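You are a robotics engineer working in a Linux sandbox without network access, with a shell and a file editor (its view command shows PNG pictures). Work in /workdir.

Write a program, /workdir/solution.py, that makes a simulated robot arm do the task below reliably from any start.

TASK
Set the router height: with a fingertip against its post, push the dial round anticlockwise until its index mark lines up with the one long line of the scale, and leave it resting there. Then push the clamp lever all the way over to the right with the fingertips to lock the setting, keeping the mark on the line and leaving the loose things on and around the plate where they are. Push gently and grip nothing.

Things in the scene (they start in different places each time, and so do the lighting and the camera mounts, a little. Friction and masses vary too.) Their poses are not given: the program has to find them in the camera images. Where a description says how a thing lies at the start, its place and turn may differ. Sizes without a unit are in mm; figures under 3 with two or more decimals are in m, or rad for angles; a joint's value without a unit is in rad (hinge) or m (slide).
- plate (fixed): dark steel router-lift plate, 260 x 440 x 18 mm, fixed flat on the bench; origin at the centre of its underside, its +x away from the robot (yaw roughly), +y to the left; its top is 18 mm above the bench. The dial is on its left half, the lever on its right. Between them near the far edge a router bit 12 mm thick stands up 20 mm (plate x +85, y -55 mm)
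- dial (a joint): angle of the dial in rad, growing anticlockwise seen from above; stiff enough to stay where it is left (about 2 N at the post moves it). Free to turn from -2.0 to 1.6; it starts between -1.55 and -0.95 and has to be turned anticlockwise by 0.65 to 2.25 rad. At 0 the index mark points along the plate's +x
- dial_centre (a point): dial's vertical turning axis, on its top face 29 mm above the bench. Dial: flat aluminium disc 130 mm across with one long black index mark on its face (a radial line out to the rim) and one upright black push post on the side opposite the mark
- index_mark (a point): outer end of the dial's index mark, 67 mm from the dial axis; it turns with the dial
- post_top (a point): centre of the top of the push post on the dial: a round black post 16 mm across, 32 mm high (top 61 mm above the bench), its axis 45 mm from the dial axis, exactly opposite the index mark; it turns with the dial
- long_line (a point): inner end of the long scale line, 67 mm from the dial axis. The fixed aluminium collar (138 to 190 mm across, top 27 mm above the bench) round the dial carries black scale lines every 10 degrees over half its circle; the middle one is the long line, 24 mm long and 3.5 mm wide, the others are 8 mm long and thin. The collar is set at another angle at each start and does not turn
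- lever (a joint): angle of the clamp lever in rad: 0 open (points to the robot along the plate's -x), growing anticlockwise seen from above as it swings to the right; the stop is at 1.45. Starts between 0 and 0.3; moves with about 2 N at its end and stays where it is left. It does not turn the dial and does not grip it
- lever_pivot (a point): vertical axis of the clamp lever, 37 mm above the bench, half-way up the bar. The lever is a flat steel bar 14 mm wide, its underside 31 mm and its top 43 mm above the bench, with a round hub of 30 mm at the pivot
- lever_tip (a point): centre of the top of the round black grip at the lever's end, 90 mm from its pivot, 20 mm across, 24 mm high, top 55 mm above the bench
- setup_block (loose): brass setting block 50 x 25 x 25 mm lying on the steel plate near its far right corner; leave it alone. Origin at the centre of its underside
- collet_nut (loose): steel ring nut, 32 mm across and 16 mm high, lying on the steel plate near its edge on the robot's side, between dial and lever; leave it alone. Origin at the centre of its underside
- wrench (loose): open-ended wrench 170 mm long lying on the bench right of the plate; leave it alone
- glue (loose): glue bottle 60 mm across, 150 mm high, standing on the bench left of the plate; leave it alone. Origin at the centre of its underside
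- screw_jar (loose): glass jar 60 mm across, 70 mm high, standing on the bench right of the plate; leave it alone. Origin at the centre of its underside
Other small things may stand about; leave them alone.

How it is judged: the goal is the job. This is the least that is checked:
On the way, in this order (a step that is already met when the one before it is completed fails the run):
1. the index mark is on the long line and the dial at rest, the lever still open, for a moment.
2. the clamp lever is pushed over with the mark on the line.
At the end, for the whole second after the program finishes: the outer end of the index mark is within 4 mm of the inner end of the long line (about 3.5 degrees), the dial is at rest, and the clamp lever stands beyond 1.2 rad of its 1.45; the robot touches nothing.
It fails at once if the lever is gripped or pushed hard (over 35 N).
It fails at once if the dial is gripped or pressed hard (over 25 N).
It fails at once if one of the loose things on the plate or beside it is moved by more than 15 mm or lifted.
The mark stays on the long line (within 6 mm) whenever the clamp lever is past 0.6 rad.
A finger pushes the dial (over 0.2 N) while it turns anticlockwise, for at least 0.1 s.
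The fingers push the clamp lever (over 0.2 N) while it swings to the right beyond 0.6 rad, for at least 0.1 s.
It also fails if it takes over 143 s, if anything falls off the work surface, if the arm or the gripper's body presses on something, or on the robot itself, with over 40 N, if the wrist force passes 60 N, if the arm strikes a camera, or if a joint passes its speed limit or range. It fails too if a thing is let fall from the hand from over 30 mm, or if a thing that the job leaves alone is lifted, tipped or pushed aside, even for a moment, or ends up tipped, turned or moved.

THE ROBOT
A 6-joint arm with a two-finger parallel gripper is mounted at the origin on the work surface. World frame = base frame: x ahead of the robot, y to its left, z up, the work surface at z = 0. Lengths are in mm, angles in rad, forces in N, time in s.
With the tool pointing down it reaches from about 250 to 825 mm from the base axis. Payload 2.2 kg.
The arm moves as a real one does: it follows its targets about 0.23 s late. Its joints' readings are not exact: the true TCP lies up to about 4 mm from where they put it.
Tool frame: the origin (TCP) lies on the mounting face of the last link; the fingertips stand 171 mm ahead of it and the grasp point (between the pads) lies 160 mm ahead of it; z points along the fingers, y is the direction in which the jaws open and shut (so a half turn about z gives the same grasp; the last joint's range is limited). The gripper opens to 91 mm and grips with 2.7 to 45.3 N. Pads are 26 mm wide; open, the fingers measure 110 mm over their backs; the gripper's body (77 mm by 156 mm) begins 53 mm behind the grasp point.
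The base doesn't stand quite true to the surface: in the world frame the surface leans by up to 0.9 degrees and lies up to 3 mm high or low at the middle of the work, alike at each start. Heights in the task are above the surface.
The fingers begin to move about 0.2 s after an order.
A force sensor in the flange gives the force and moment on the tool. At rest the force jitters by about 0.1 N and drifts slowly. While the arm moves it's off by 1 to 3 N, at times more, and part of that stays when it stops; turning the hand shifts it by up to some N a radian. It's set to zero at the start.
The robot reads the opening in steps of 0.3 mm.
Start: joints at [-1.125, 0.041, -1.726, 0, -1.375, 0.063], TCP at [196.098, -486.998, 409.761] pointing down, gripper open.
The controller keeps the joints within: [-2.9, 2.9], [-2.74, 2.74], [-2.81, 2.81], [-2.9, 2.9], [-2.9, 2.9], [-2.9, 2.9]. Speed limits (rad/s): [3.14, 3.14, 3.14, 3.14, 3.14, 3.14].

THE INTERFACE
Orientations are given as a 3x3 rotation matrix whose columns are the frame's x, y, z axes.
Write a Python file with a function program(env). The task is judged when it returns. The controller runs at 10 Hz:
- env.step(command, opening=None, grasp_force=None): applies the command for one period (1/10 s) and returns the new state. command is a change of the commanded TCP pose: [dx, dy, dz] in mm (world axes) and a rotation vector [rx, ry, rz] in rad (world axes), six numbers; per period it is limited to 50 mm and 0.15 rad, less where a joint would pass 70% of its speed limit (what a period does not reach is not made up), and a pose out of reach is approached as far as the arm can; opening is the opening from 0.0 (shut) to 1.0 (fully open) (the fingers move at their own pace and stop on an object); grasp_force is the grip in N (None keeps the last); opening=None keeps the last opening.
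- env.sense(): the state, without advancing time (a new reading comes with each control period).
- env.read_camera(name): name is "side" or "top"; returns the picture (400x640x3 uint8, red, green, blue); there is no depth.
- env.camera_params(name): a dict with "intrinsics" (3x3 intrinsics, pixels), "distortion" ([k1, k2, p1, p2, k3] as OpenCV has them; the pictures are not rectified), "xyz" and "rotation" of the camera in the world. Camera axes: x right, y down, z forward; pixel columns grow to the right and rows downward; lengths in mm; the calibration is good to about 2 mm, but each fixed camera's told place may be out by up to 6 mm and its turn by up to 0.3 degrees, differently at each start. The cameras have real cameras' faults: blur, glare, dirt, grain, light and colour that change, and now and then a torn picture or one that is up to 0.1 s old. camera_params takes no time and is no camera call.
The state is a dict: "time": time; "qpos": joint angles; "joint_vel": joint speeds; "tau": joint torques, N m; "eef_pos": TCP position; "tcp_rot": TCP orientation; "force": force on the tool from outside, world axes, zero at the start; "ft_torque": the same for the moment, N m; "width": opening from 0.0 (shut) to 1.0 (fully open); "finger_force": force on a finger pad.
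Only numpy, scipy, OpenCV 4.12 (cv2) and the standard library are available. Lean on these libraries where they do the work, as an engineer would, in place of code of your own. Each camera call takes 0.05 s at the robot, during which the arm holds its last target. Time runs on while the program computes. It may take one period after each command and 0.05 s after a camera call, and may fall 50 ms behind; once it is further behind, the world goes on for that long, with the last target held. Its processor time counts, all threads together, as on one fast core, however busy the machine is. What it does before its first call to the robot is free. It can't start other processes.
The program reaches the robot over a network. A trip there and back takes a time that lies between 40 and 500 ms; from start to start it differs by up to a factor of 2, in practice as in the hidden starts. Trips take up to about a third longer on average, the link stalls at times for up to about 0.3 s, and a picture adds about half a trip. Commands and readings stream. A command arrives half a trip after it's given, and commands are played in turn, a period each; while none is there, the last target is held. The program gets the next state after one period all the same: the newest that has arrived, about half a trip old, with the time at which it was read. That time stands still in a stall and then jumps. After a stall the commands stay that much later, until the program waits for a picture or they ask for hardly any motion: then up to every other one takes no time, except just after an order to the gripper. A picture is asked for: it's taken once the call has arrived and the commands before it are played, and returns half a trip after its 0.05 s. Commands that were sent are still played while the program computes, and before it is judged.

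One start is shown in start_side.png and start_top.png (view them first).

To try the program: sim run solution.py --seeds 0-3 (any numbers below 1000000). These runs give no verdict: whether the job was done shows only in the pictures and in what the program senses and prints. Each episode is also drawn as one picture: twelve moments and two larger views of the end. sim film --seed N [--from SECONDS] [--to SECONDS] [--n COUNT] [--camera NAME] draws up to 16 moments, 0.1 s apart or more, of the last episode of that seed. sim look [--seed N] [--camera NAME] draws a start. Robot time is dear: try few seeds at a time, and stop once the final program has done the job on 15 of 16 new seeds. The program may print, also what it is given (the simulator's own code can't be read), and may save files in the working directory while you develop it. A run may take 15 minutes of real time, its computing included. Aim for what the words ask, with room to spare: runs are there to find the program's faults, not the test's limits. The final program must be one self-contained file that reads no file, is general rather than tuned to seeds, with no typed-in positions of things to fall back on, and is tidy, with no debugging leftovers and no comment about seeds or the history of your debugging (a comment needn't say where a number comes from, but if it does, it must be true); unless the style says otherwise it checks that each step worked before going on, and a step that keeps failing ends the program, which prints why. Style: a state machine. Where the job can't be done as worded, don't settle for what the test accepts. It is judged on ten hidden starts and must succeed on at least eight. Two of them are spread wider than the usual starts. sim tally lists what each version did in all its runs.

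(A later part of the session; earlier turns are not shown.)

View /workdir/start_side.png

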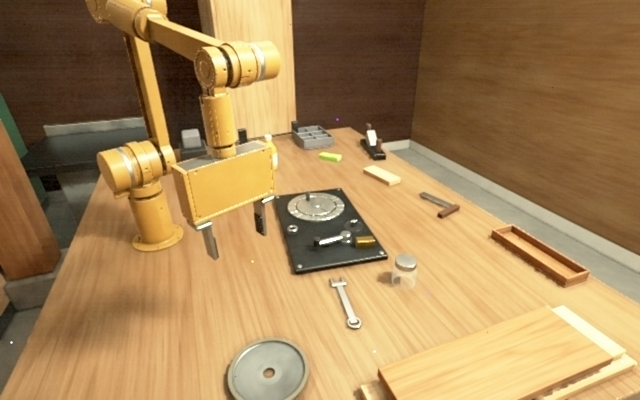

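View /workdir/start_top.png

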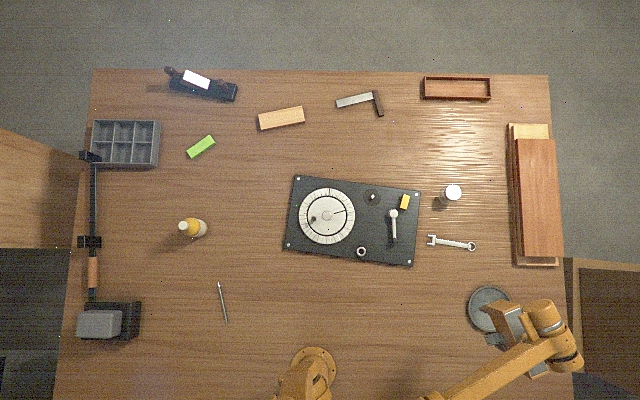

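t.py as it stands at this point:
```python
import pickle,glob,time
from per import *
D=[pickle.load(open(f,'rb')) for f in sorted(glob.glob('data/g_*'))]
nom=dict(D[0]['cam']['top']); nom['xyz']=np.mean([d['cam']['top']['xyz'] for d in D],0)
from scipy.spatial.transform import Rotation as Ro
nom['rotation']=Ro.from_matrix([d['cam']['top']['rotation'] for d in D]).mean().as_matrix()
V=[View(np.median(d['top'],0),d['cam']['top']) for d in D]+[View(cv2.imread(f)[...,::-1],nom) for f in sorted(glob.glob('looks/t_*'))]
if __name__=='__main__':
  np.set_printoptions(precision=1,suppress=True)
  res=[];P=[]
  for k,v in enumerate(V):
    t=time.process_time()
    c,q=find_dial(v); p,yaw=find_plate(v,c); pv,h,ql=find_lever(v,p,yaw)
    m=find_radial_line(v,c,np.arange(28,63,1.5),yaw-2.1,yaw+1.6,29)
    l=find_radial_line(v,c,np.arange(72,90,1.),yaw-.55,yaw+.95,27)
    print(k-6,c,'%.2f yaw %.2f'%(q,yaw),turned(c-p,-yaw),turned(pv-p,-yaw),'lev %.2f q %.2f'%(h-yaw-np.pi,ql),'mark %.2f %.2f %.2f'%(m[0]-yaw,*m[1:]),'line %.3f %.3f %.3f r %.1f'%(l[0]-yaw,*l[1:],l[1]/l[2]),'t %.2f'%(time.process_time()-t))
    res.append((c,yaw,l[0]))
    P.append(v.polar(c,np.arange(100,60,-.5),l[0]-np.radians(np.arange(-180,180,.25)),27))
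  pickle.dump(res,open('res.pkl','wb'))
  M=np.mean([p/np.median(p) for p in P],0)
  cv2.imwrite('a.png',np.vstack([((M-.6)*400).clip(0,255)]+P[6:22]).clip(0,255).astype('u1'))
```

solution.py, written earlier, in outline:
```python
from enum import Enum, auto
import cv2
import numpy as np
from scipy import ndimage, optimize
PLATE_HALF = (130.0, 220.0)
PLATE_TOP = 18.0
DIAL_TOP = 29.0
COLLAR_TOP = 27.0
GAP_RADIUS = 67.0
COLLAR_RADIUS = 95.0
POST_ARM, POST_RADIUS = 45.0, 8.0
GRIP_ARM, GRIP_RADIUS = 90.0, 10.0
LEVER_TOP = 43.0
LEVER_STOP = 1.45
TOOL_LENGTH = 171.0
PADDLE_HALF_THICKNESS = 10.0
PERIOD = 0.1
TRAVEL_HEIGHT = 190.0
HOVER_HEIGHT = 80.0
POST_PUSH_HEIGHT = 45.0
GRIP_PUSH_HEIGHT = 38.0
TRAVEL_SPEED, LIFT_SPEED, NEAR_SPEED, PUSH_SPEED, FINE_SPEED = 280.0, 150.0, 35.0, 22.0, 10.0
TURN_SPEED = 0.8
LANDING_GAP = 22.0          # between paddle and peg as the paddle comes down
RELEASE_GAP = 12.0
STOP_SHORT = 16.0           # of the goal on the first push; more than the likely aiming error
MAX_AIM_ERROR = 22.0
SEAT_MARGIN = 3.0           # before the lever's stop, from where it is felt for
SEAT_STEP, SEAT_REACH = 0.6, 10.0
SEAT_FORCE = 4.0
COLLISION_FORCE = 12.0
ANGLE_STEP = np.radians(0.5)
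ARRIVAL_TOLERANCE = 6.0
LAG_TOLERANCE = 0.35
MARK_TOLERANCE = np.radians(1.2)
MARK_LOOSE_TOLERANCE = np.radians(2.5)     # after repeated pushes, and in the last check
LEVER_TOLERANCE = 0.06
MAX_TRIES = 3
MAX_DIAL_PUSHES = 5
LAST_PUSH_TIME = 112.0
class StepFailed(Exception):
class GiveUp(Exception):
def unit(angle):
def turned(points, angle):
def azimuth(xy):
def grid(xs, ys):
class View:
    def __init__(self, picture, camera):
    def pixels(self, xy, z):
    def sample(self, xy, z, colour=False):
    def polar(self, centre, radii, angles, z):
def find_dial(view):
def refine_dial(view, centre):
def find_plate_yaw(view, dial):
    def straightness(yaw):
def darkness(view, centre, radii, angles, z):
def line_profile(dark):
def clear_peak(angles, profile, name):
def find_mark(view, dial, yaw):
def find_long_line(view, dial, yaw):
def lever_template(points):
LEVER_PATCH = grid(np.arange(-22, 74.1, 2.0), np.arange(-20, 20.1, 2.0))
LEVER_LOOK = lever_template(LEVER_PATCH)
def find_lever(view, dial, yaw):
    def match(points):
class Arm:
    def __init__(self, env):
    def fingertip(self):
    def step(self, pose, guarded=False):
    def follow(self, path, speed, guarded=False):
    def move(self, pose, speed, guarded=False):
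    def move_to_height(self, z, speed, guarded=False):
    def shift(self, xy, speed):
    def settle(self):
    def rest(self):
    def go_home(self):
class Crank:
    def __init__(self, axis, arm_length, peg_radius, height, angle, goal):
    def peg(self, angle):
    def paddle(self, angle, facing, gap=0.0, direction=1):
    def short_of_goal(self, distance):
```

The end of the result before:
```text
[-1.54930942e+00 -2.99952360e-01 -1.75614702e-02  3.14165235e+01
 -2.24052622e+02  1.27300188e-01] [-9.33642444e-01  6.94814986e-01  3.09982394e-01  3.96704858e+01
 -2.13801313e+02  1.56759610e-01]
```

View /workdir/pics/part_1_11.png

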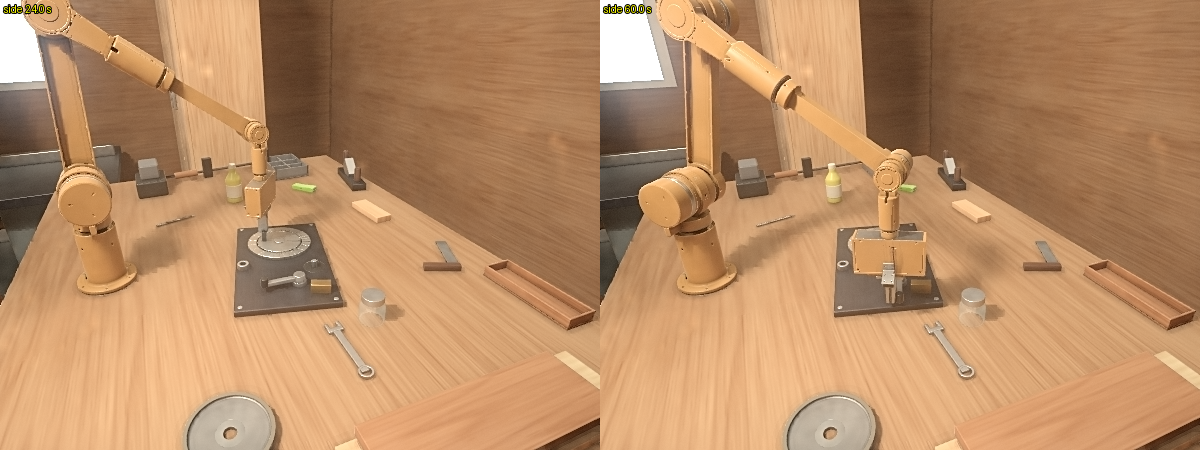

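```bash
cd /workdir; cat > t5.py <<'E'
from t import V
from solution import *
R=[]
for k,v in enumerate(V[6:]):
    c=find_dial(v);y=find_plate_yaw(v,c)
    G=grid(np.arange(250,800,3.),np.arange(150,700,3.)); im=v.sample(G,90,True)
    sc=cv2.GaussianBlur((np.minimum(im[...,0],im[...,1]*1.0)-im[...,2]-1.5*abs(im[...,0]-im[...,1]-15))/im.mean(-1),(0,0),4)
    g=G[np.unravel_index(sc.argmax(),sc.shape)]
    R.append((np.linalg.norm(g-c),k,c,y))
R.sort(key=lambda r:r[0]); print([(round(r[0]),r[1]) for r in R[:12]])
I=[V[r[1]+6].colour[90:310,140:440] for r in R[:12]]
cv2.imwrite('a.png',np.vstack([np.hstack(I[i:i+4]) for i in (0,4,8)])[...,::-1].astype('u1'))
print(np.array([[*r[2],r[3]] for r in R]).min(0),np.array([[*r[2],r[3]] for r in R]).max(0))
E
python3 t5.py; sed -n '/^class State/,$p' solution.py
```

View /workdir/a.png

```text
[(49, 7), (59, 143), (59, 55), (186, 191), (190, 12), (190, 140), (194, 23), (196, 1), (196, 93), (197, 78), (198, 171), (202, 180)]
[ 384.53668225 -119.87644742   -0.658     ] [654.38620798 284.26571323   0.884     ]
class State(Enum):
    SURVEY = auto()
    TURN_DIAL = auto()
    CHECK_DIAL = auto()
    BACK_OFF_DIAL = auto()
    SWING_LEVER = auto()
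    CHECK_LEVER = auto()
    SEAT_LEVER = auto()
    VERIFY = auto()
    DONE = auto()


class Job:
    """Each state's method does its step and returns the next state."""

    def __init__(self, env):
        self.env = env
        self.arm = Arm(env)
        self.camera = env.camera_params("top")
        self.yaw = self.dial = self.lever = None
        self.dial_pushes = 0

    def run(self):
        # state: (its step, the state to go on from if the step fails)
        table = {
            State.SURVEY: (self.survey, State.SURVEY),
            State.TURN_DIAL: (self.turn_dial, State.CHECK_DIAL),
            State.CHECK_DIAL: (self.check_dial, State.CHECK_DIAL),
            State.BACK_OFF_DIAL: (self.back_off_dial, State.CHECK_DIAL),
            State.SWING_LEVER: (self.swing_lever, State.CHECK_LEVER),
            State.CHECK_LEVER: (self.check_lever, State.CHECK_LEVER),
            State.SEAT_LEVER: (self.seat_lever, State.CHECK_LEVER),
            State.VERIFY: (self.verify, State.CHECK_LEVER),
        }
        failures = dict.fromkeys(State, 0)
        state = State.SURVEY
        while state is not State.DONE:
            step, recovery = table[state]
            try:
                state = step()
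            except StepFailed as failure:
                self.say(f"{state.name} failed: {failure}")
                failures[state] += 1
                if failures[state] >= MAX_TRIES:
                    raise GiveUp(f"{state.name} keeps failing: {failure}") from failure
                state = recovery

    def say(self, text):
        print(f"[{self.arm.state['time']:5.1f} s] {text}")

    def look(self, frames=3):
        """Top view with the arm out of the way; the median removes grain and torn pictures."""
        self.arm.go_home()
        return View(np.median([self.env.read_camera("top") for _ in range(frames)], axis=0), self.camera)

    def read_dial(self, view):
        """World angles of the post now, and with the mark on the long line."""
        centre = refine_dial(view, self.dial.axis)
        return find_mark(view, centre, self.yaw) + np.pi, find_long_line(view, centre, self.yaw) + np.pi

    def read_lever(self, view):
        return find_lever(view, self.dial.axis, self.yaw)[1]

    def lever_angle(self):
        return self.lever.angle - self.yaw - np.pi

    def push(self, crank, target, direction=1):
        if self.arm.state["time"] > LAST_PUSH_TIME:
            raise GiveUp("no time is left for another push")
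        push(self.arm, crank, target, direction)

    def survey(self):
        view = self.look(frames=5)
        centre = find_dial(view)
        self.yaw = find_plate_yaw(view, centre)
        mark, line = find_mark(view, centre, self.yaw), find_long_line(view, centre, self.yaw)
        pivot, heading = find_lever(view, centre, self.yaw)
        self.dial = Crank(centre, POST_ARM, POST_RADIUS, POST_PUSH_HEIGHT, mark + np.pi, line + np.pi)
        self.lever = Crank(pivot, GRIP_ARM, GRIP_RADIUS, GRIP_PUSH_HEIGHT, heading, self.yaw + np.pi + LEVER_STOP)
        if line - mark < 0.4 or self.lever_angle() > 0.5:
            raise StepFailed("the dial or the lever is not seen in a starting position")
        self.say(f"dial at {centre.round()}, {np.degrees(line - mark):.1f} deg to turn; "
                 f"lever at {pivot.round()}, {self.lever_angle():.2f} rad")
        return State.TURN_DIAL

    def turn_dial(self):
        dial = self.dial
        self.dial_pushes += 1
        if self.dial_pushes > MAX_DIAL_PUSHES:
            raise GiveUp("the mark will not come onto the long line")
        if dial.calibrated:
            self.push(dial, dial.goal)
            take_up_lag(self.arm, dial)
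        else:
            self.push(dial, dial.short_of_goal(STOP_SHORT))
        dial.last_reach = self.arm.fingertip()
        release(self.arm, dial)
        return State.CHECK_DIAL

    def check_dial(self):
        post, goal = self.read_dial(self.look())
        error = post - goal
        self.dial.observe(self.dial.goal + error)
        self.say(f"mark {np.degrees(error):+.1f} deg from the long line "
                 f"(aiming error {self.dial.aim_error:+.1f} mm)")
        if abs(error) <= (MARK_TOLERANCE if self.dial_pushes < 3 else MARK_LOOSE_TOLERANCE):
            return State.SWING_LEVER
        return State.TURN_DIAL if error < 0 else State.BACK_OFF_DIAL

    def back_off_dial(self):
        """After an overshoot, turn the dial back so as to come onto the line anticlockwise again."""
        self.push(self.dial, self.dial.short_of_goal(STOP_SHORT / 2), direction=-1)
        release(self.arm, self.dial, direction=-1)
        return State.CHECK_DIAL

    def swing_lever(self):
        self.push(self.lever, self.lever.short_of_goal(STOP_SHORT + SEAT_MARGIN))
        self.lever.last_reach = self.arm.fingertip()
        release(self.arm, self.lever)
        return State.CHECK_LEVER

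    def check_lever(self):
        self.lever.observe(self.read_lever(self.look()))
        self.say(f"lever at {self.lever_angle():.2f} rad (aiming error {self.lever.aim_error:+.1f} mm)")
        return State.SEAT_LEVER if self.lever.calibrated else State.SWING_LEVER

    def seat_lever(self):
        self.push(self.lever, self.lever.short_of_goal(SEAT_MARGIN))
        seated = feel_for_stop(self.arm, self.lever)
        release(self.arm, self.lever)
        if not seated:
            raise StepFailed("the lever's stop was not felt")
        return State.VERIFY

    def verify(self):
        view = self.look()
        post, goal = self.read_dial(view)
        self.lever.observe(self.read_lever(view))
        self.say(f"mark {np.degrees(post - goal):+.1f} deg from the long line, "
                 f"lever at {self.lever_angle():.2f} rad")
        if abs(post - goal) > MARK_LOOSE_TOLERANCE:
            raise GiveUp("the mark has left the long line")
        if self.lever_angle() < LEVER_STOP - LEVER_TOLERANCE:
            raise StepFailed("the lever is not all the way over")
        return State.DONE


def program(env):
    job = Job(env)
    try:
        job.run()
        job.say("Done: the height is set and locked.")
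    except GiveUp as reason:
        job.say(f"Stopped: {reason}.")
        job.arm.go_home()
```

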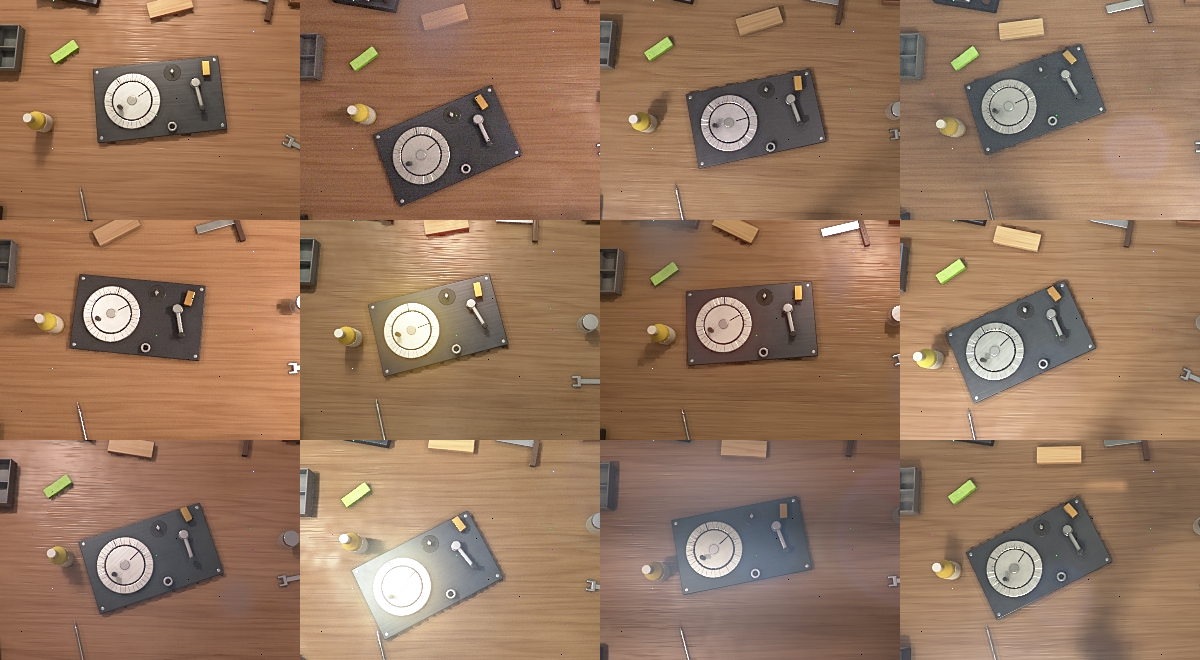

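```bash
cd /workdir; sim run solution.py --seeds 191,1000-1003; sim tally | tail -2
```

```text
seed 191: ran (73.57 s, 0.17 s of it while the program computed)
  peaks (forces smoothed over 0.04 s; joint_speed as a share of its limit): {'wrist_N': 8.33, 'joint_speed': 0.37}
  printed:
    [  0.0 s] dial at [563. 246.], 109.9 deg to turn; lever at [670.  52.], 0.16 rad
    [ 18.8 s] mark -22.9 deg from the long line (aiming error -2.0 mm)
    [ 34.5 s] mark -0.6 deg from the long line (aiming error -2.6 mm)
    [ 52.0 s] lever at 1.19 rad (aiming error -4.0 mm)
    [ 70.2 s] mark -0.6 deg from the long line, lever at 1.41 rad
    [ 70.2 s] Done: the height is set and locked.
seed 1000: ran (66.13 s, 0.14 s of it while the program computed)
  peaks (forces smoothed over 0.04 s; joint_speed as a share of its limit): {'wrist_N': 8.02, 'joint_speed': 0.4}
  printed:
    [  0.0 s] dial at [444. 126.], 96.2 deg to turn; lever at [527. -80.], 0.26 rad
    [ 16.6 s] mark -23.6 deg from the long line (aiming error -2.6 mm)
    [ 30.7 s] mark -0.2 deg from the long line (aiming error -2.8 mm)
    [ 46.1 s] lever at 1.25 rad (aiming error +1.2 mm)
    [ 63.0 s] mark -0.1 deg from the long line, lever at 1.43 rad
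    [ 63.0 s] Done: the height is set and locked.
seed 1001: ran (69.68 s, 0.13 s of it while the program computed)
  peaks (forces smoothed over 0.04 s; joint_speed as a share of its limit): {'wrist_N': 6.8, 'joint_speed': 0.33}
  printed:
    [  0.0 s] dial at [519.  -8.], 71.6 deg to turn; lever at [ 647. -189.], 0.05 rad
    [ 16.1 s] mark -15.7 deg from the long line (aiming error +3.6 mm)
    [ 29.7 s] mark -0.7 deg from the long line (aiming error +3.0 mm)
    [ 47.0 s] lever at 1.22 rad (aiming error -1.7 mm)
    [ 65.9 s] mark -0.8 deg from the long line, lever at 1.45 rad
    [ 65.9 s] Done: the height is set and locked.
seed 1002: ran (66.76 s, 0.13 s of it while the program computed)
  peaks (forces smoothed over 0.04 s; joint_speed as a share of its limit): {'wrist_N': 9.76, 'joint_speed': 0.33}
  printed:
    [  0.0 s] dial at [584.  30.], 49.7 deg to turn; lever at [ 535. -186.], 0.14 rad
    [ 15.2 s] mark -16.1 deg from the long line (aiming error +3.4 mm)
    [ 29.1 s] mark -0.0 deg from the long line (aiming error +3.4 mm)
    [ 45.4 s] lever at 1.28 rad (aiming error +3.7 mm)
    [ 63.4 s] mark +0.0 deg from the long line, lever at 1.44 rad
    [ 63.4 s] Done: the height is set and locked.
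seed 1003: ran (66.28 s, 0.13 s of it while the program computed)
  peaks (forces smoothed over 0.04 s; joint_speed as a share of its limit): {'wrist_N': 8.28, 'joint_speed': 0.32}
  printed:
    [  0.0 s] dial at [537. -31.], 72.4 deg to turn; lever at [ 647. -225.], 0.19 rad
    [ 15.6 s] mark -26.0 deg from the long line (aiming error -4.2 mm)
    [ 29.5 s] mark +0.3 deg from the long line (aiming error -4.1 mm)
    [ 45.5 s] lever at 1.27 rad (aiming error +2.6 mm)
    [ 62.9 s] mark +0.3 deg from the long line, lever at 1.44 rad
    [ 62.9 s] Done: the height is set and locked.
seed 191 drawn, picture: /workdir/pics/film_20_191.png
seed 1000 drawn, picture: /workdir/pics/film_20_1000.png
seed 1001 drawn, picture: /workdir/pics/film_20_1001.png
seed 1002 drawn, picture: /workdir/pics/film_20_1002.png
seed 1003 drawn, picture: /workdir/pics/film_20_1003.png
5 run
version 6, inj.py: 1 runs, on seeds 33; peak wrist force 9 N, highest fall 0 mm, largest shift of a thing to be left alone 0 mm
version 7, solution.py as it stands: 5 runs, on seeds 191,1000-1003; peak wrist force 10 N, highest fall 0 mm, largest shift of a thing to be left alone 0 mm
```

```bash
cd /workdir; sim run solution.py --seeds 1004-1009 | grep -v drawn
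```

```text
seed 1004: ran (73.21 s, 0.17 s of it while the program computed)
  peaks (forces smoothed over 0.04 s; joint_speed as a share of its limit): {'wrist_N': 9.1, 'joint_speed': 0.35}
  printed:
    [  0.0 s] dial at [512.  83.], 93.7 deg to turn; lever at [ 574. -129.], 0.24 rad
    [ 17.9 s] mark -12.0 deg from the long line (aiming error +6.4 mm)
    [ 32.0 s] mark +0.1 deg from the long line (aiming error +6.4 mm)
    [ 48.5 s] lever at 1.21 rad (aiming error -2.7 mm)
    [ 69.2 s] mark +0.1 deg from the long line, lever at 1.44 rad
    [ 69.2 s] Done: the height is set and locked.
seed 1005: ran (76.84 s, 0.15 s of it while the program computed)
  peaks (forces smoothed over 0.04 s; joint_speed as a share of its limit): {'wrist_N': 8.09, 'joint_speed': 0.41}
  printed:
    [  0.0 s] dial at [474. 241.], 75.8 deg to turn; lever at [543.  32.], 0.11 rad
    [ 18.2 s] mark -14.5 deg from the long line (aiming error +4.4 mm)
    [ 33.5 s] mark +0.3 deg from the long line (aiming error +4.5 mm)
    [ 51.1 s] lever at 1.17 rad (aiming error -6.2 mm)
    [ 73.0 s] mark +0.3 deg from the long line, lever at 1.44 rad
    [ 73.0 s] Done: the height is set and locked.
seed 1006: ran (69.3 s, 0.16 s of it while the program computed)
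  peaks (forces smoothed over 0.04 s; joint_speed as a share of its limit): {'wrist_N': 7.76, 'joint_speed': 0.35}
  printed:
    [  0.0 s] dial at [594.  79.], 68.6 deg to turn; lever at [ 548. -139.], 0.13 rad
    [ 16.4 s] mark -20.4 deg from the long line (aiming error +0.4 mm)
    [ 31.4 s] mark -0.3 deg from the long line (aiming error +0.0 mm)
    [ 47.7 s] lever at 1.21 rad (aiming error -2.9 mm)
    [ 65.9 s] mark -0.3 deg from the long line, lever at 1.45 rad
    [ 65.9 s] Done: the height is set and locked.
seed 1007: ran (70.04 s, 0.15 s of it while the program computed)
  peaks (forces smoothed over 0.04 s; joint_speed as a share of its limit): {'wrist_N': 7.94, 'joint_speed': 0.35}
  printed:
    [  0.0 s] dial at [508.  86.], 70.5 deg to turn; lever at [ 554. -130.], 0.02 rad
    [ 15.2 s] mark -17.0 deg from the long line (aiming error +2.4 mm)
    [ 28.8 s] mark +0.0 deg from the long line (aiming error +2.3 mm)
    [ 45.1 s] lever at 1.21 rad (aiming error -2.2 mm)
    [ 67.2 s] mark +0.0 deg from the long line, lever at 1.46 rad
    [ 67.2 s] Done: the height is set and locked.
seed 1008: ran (71.22 s, 0.15 s of it while the program computed)
  peaks (forces smoothed over 0.04 s; joint_speed as a share of its limit): {'wrist_N': 8.43, 'joint_speed': 0.34}
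  printed:
    [  0.0 s] dial at [537.  66.], 63.8 deg to turn; lever at [ 655. -124.], 0.10 rad
    [ 16.2 s] mark -23.3 deg from the long line (aiming error -2.3 mm)
    [ 30.8 s] mark -0.1 deg from the long line (aiming error -2.4 mm)
    [ 48.4 s] lever at 1.31 rad (aiming error +6.4 mm)
    [ 67.6 s] mark -0.1 deg from the long line, lever at 1.44 rad
    [ 67.6 s] Done: the height is set and locked.
seed 1009: ran (72.62 s, 0.16 s of it while the program computed)
  peaks (forces smoothed over 0.04 s; joint_speed as a share of its limit): {'wrist_N': 7.7, 'joint_speed': 0.34}
  printed:
    [  0.0 s] dial at [549.  45.], 98.0 deg to turn; lever at [ 629. -163.], 0.03 rad
    [ 18.1 s] mark -18.9 deg from the long line (aiming error +1.0 mm)
    [ 32.9 s] mark -0.6 deg from the long line (aiming error +0.6 mm)
    [ 50.3 s] lever at 1.24 rad (aiming error -0.3 mm)
    [ 68.6 s] mark -0.6 deg from the long line, lever at 1.43 rad
    [ 68.6 s] Done: the height is set and locked.
6 run
```

```bash
cd /workdir; sim run solution.py --seeds 1010-1015 | grep -v drawn; sim tally | tail -1
python3 - <<'E'
import cv2,glob,numpy as np
I=[]
for s in range(1000,1016):
    im=cv2.imread(sorted(glob.glob(f'pics/film_*_{s}.png'))[-1])[675:,:600]
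    I.append(cv2.resize(im[130:320,170:450],None,fx=1.7,fy=1.7,interpolation=cv2.INTER_CUBIC))
cv2.imwrite('a.png',np.vstack([np.hstack(I[i:i+4]) for i in range(0,16,4)]))
E
```

View /workdir/a.png

```text
seed 1010: ran (70.69 s, 0.17 s of it while the program computed)
  peaks (forces smoothed over 0.04 s; joint_speed as a share of its limit): {'wrist_N': 7.53, 'joint_speed': 0.36}
  printed:
    [  0.0 s] dial at [541. 159.], 99.9 deg to turn; lever at [678. -17.], 0.18 rad
    [ 17.2 s] mark -25.4 deg from the long line (aiming error -3.9 mm)
    [ 31.8 s] mark -0.0 deg from the long line (aiming error -4.0 mm)
    [ 48.7 s] lever at 1.17 rad (aiming error -5.5 mm)
    [ 67.5 s] mark -0.0 deg from the long line, lever at 1.44 rad
    [ 67.5 s] Done: the height is set and locked.
seed 1011: ran (70.01 s, 0.14 s of it while the program computed)
  peaks (forces smoothed over 0.04 s; joint_speed as a share of its limit): {'wrist_N': 8.07, 'joint_speed': 0.34}
  printed:
    [  0.0 s] dial at [495. -18.], 93.8 deg to turn; lever at [ 483. -241.], 0.14 rad
    [ 17.5 s] mark -21.1 deg from the long line (aiming error -0.6 mm)
    [ 31.8 s] mark +0.1 deg from the long line (aiming error -0.6 mm)
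    [ 47.7 s] lever at 1.28 rad (aiming error +3.5 mm)
    [ 66.0 s] mark +0.1 deg from the long line, lever at 1.44 rad
    [ 66.0 s] Done: the height is set and locked.
seed 1012: ran (67.61 s, 0.17 s of it while the program computed)
  peaks (forces smoothed over 0.04 s; joint_speed as a share of its limit): {'wrist_N': 6.17, 'joint_speed': 0.34}
  printed:
    [  0.0 s] dial at [554. 117.], 44.9 deg to turn; lever at [ 588. -104.], 0.19 rad
    [ 15.4 s] mark -21.9 deg from the long line (aiming error -1.1 mm)
    [ 30.1 s] mark +0.2 deg from the long line (aiming error -1.0 mm)
    [ 46.6 s] lever at 1.28 rad (aiming error +3.7 mm)
    [ 64.4 s] mark +0.2 deg from the long line, lever at 1.44 rad
    [ 64.4 s] Done: the height is set and locked.
seed 1013: ran (65.49 s, 0.16 s of it while the program computed)
  peaks (forces smoothed over 0.04 s; joint_speed as a share of its limit): {'wrist_N': 7.3, 'joint_speed': 0.3}
  printed:
    [  0.0 s] dial at [581. -51.], 78.3 deg to turn; lever at [ 670. -255.], 0.18 rad
    [ 15.0 s] mark -25.5 deg from the long line (aiming error -4.1 mm)
    [ 28.6 s] mark +0.7 deg from the long line (aiming error -3.7 mm)
    [ 44.1 s] lever at 1.21 rad (aiming error -2.3 mm)
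    [ 62.5 s] mark +0.7 deg from the long line, lever at 1.43 rad
    [ 62.5 s] Done: the height is set and locked.
seed 1014: ran (67.9 s, 0.15 s of it while the program computed)
  peaks (forces smoothed over 0.04 s; joint_speed as a share of its limit): {'wrist_N': 8.19, 'joint_speed': 0.41}
  printed:
    [  0.0 s] dial at [433. 129.], 88.4 deg to turn; lever at [603. -16.], 0.16 rad
    [ 15.7 s] mark -22.5 deg from the long line (aiming error -1.8 mm)
    [ 29.3 s] mark -0.3 deg from the long line (aiming error -2.1 mm)
    [ 45.4 s] lever at 1.21 rad (aiming error -2.8 mm)
    [ 65.0 s] mark -0.3 deg from the long line, lever at 1.44 rad
    [ 65.0 s] Done: the height is set and locked.
seed 1015: ran (70.17 s, 0.14 s of it while the program computed)
  peaks (forces smoothed over 0.04 s; joint_speed as a share of its limit): {'wrist_N': 8.04, 'joint_speed': 0.41}
  printed:
    [  0.0 s] dial at [450. 162.], 100.0 deg to turn; lever at [522. -47.], 0.09 rad
    [ 17.0 s] mark -32.5 deg from the long line (aiming error -9.2 mm)
    [ 31.9 s] mark +1.0 deg from the long line (aiming error -8.7 mm)
    [ 48.0 s] lever at 1.15 rad (aiming error -7.7 mm)
    [ 67.3 s] mark +1.0 deg from the long line, lever at 1.46 rad
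    [ 67.3 s] Done: the height is set and locked.
6 run
version 7, solution.py as it stands: 17 runs, on seeds 191,1000-1015; peak wrist force 10 N, highest fall 0 mm, largest shift of a thing to be left alone 0 mm
```

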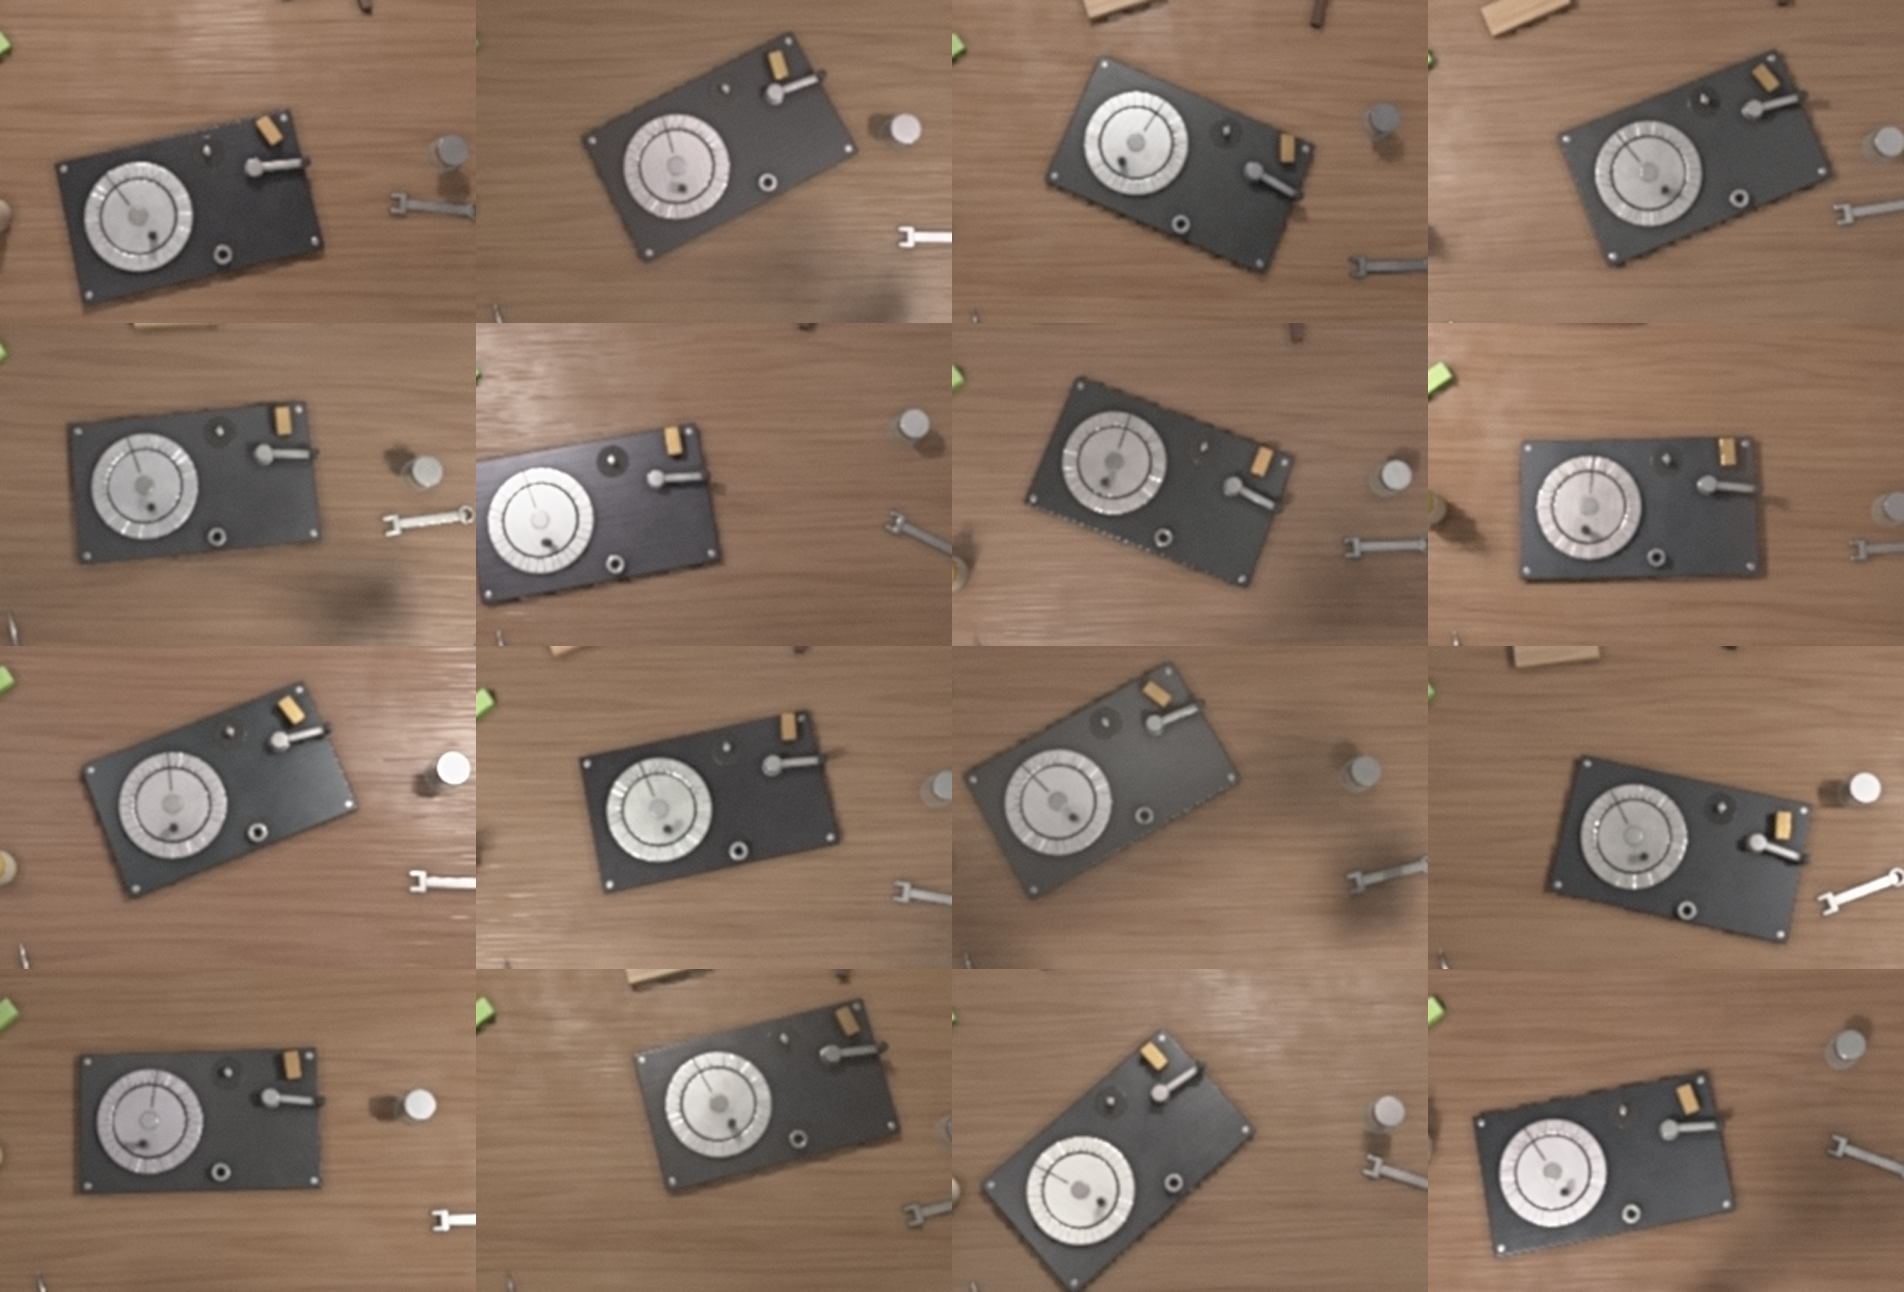

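```bash
cd /workdir; python3 - <<'E'
from t import V
from solution import *
import time
v=V[0];G=grid(np.arange(200,950,2.5),np.arange(-550,650,2.5));c=v.camera
t=time.time();u,w=v.pixels(G,27.);a=time.time()-t
P=(np.c_[G.reshape(-1,2),np.full(G.size//2,27.)]-c['xyz'])@c['rotation'];t=time.time()
q=cv2.projectPoints(P,np.zeros(3),np.zeros(3),c['intrinsics'],c['distortion'])[0];print(a,time.time()-t,abs(q[:,0,0]-u.ravel()).max())
E
sed -n 1,58p solution.py; mkdir -p scratch; mv *.pkl a.png b.png data looks scratch/; for f in *.py; do [ $f = solution.py ] || mv $f scratch/; done; sim tally | tail -1
```

```text
0.0044956207275390625 0.04682755470275879 1.5258518487826223e-05
"""Set the router height: push the dial's mark onto the long line, then push the clamp lever over.

The shut fingers serve as a flat paddle. The hand hides the work from the top camera, so each
job is done in pushes with a look in between: the first push stops well short, the look shows
how far off the paddle really was, and the next push, with the paddle facing the same way,
allows for that. Lengths are in mm, angles in rad, forces in N.
"""
from enum import Enum, auto

import cv2
import numpy as np
from scipy import ndimage, optimize

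# Scene and robot.
PLATE_HALF = (130.0, 220.0)
PLATE_TOP = 18.0
DIAL_TOP = 29.0
COLLAR_TOP = 27.0
GAP_RADIUS = 67.0
COLLAR_RADIUS = 95.0
POST_ARM, POST_RADIUS = 45.0, 8.0
GRIP_ARM, GRIP_RADIUS = 90.0, 10.0
LEVER_TOP = 43.0
LEVER_STOP = 1.45
TOOL_LENGTH = 171.0
PADDLE_HALF_THICKNESS = 10.0
PERIOD = 0.1

# Motion; heights are those of the fingertips.
TRAVEL_HEIGHT = 190.0
HOVER_HEIGHT = 80.0
POST_PUSH_HEIGHT = 45.0
GRIP_PUSH_HEIGHT = 38.0
TRAVEL_SPEED, LIFT_SPEED, NEAR_SPEED, PUSH_SPEED, FINE_SPEED = 280.0, 150.0, 35.0, 22.0, 10.0
TURN_SPEED = 0.8
LANDING_GAP = 22.0          # between paddle and peg as the paddle comes down
RELEASE_GAP = 12.0
STOP_SHORT = 16.0           # of the goal on the first push; more than the likely aiming error
MAX_AIM_ERROR = 22.0
SEAT_MARGIN = 3.0           # before the lever's stop, from where it is felt for
SEAT_STEP, SEAT_REACH = 0.6, 10.0
SEAT_FORCE = 4.0
COLLISION_FORCE = 12.0

# Vision and checks.
ANGLE_STEP = np.radians(0.5)
ARRIVAL_TOLERANCE = 6.0
LAG_TOLERANCE = 0.35
MARK_TOLERANCE = np.radians(1.2)
MARK_LOOSE_TOLERANCE = np.radians(2.5)     # after repeated pushes, and in the last check
LEVER_TOLERANCE = 0.06
MAX_TRIES = 3
MAX_DIAL_PUSHES = 5
LAST_PUSH_TIME = 112.0


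class StepFailed(Exception):
    """A step did not work, and may be tried again."""
version 7, solution.py as it stands: 17 runs, on seeds 191,1000-1015; peak wrist force 10 N, highest fall 0 mm, largest shift of a thing to be left alone 0 mm
```

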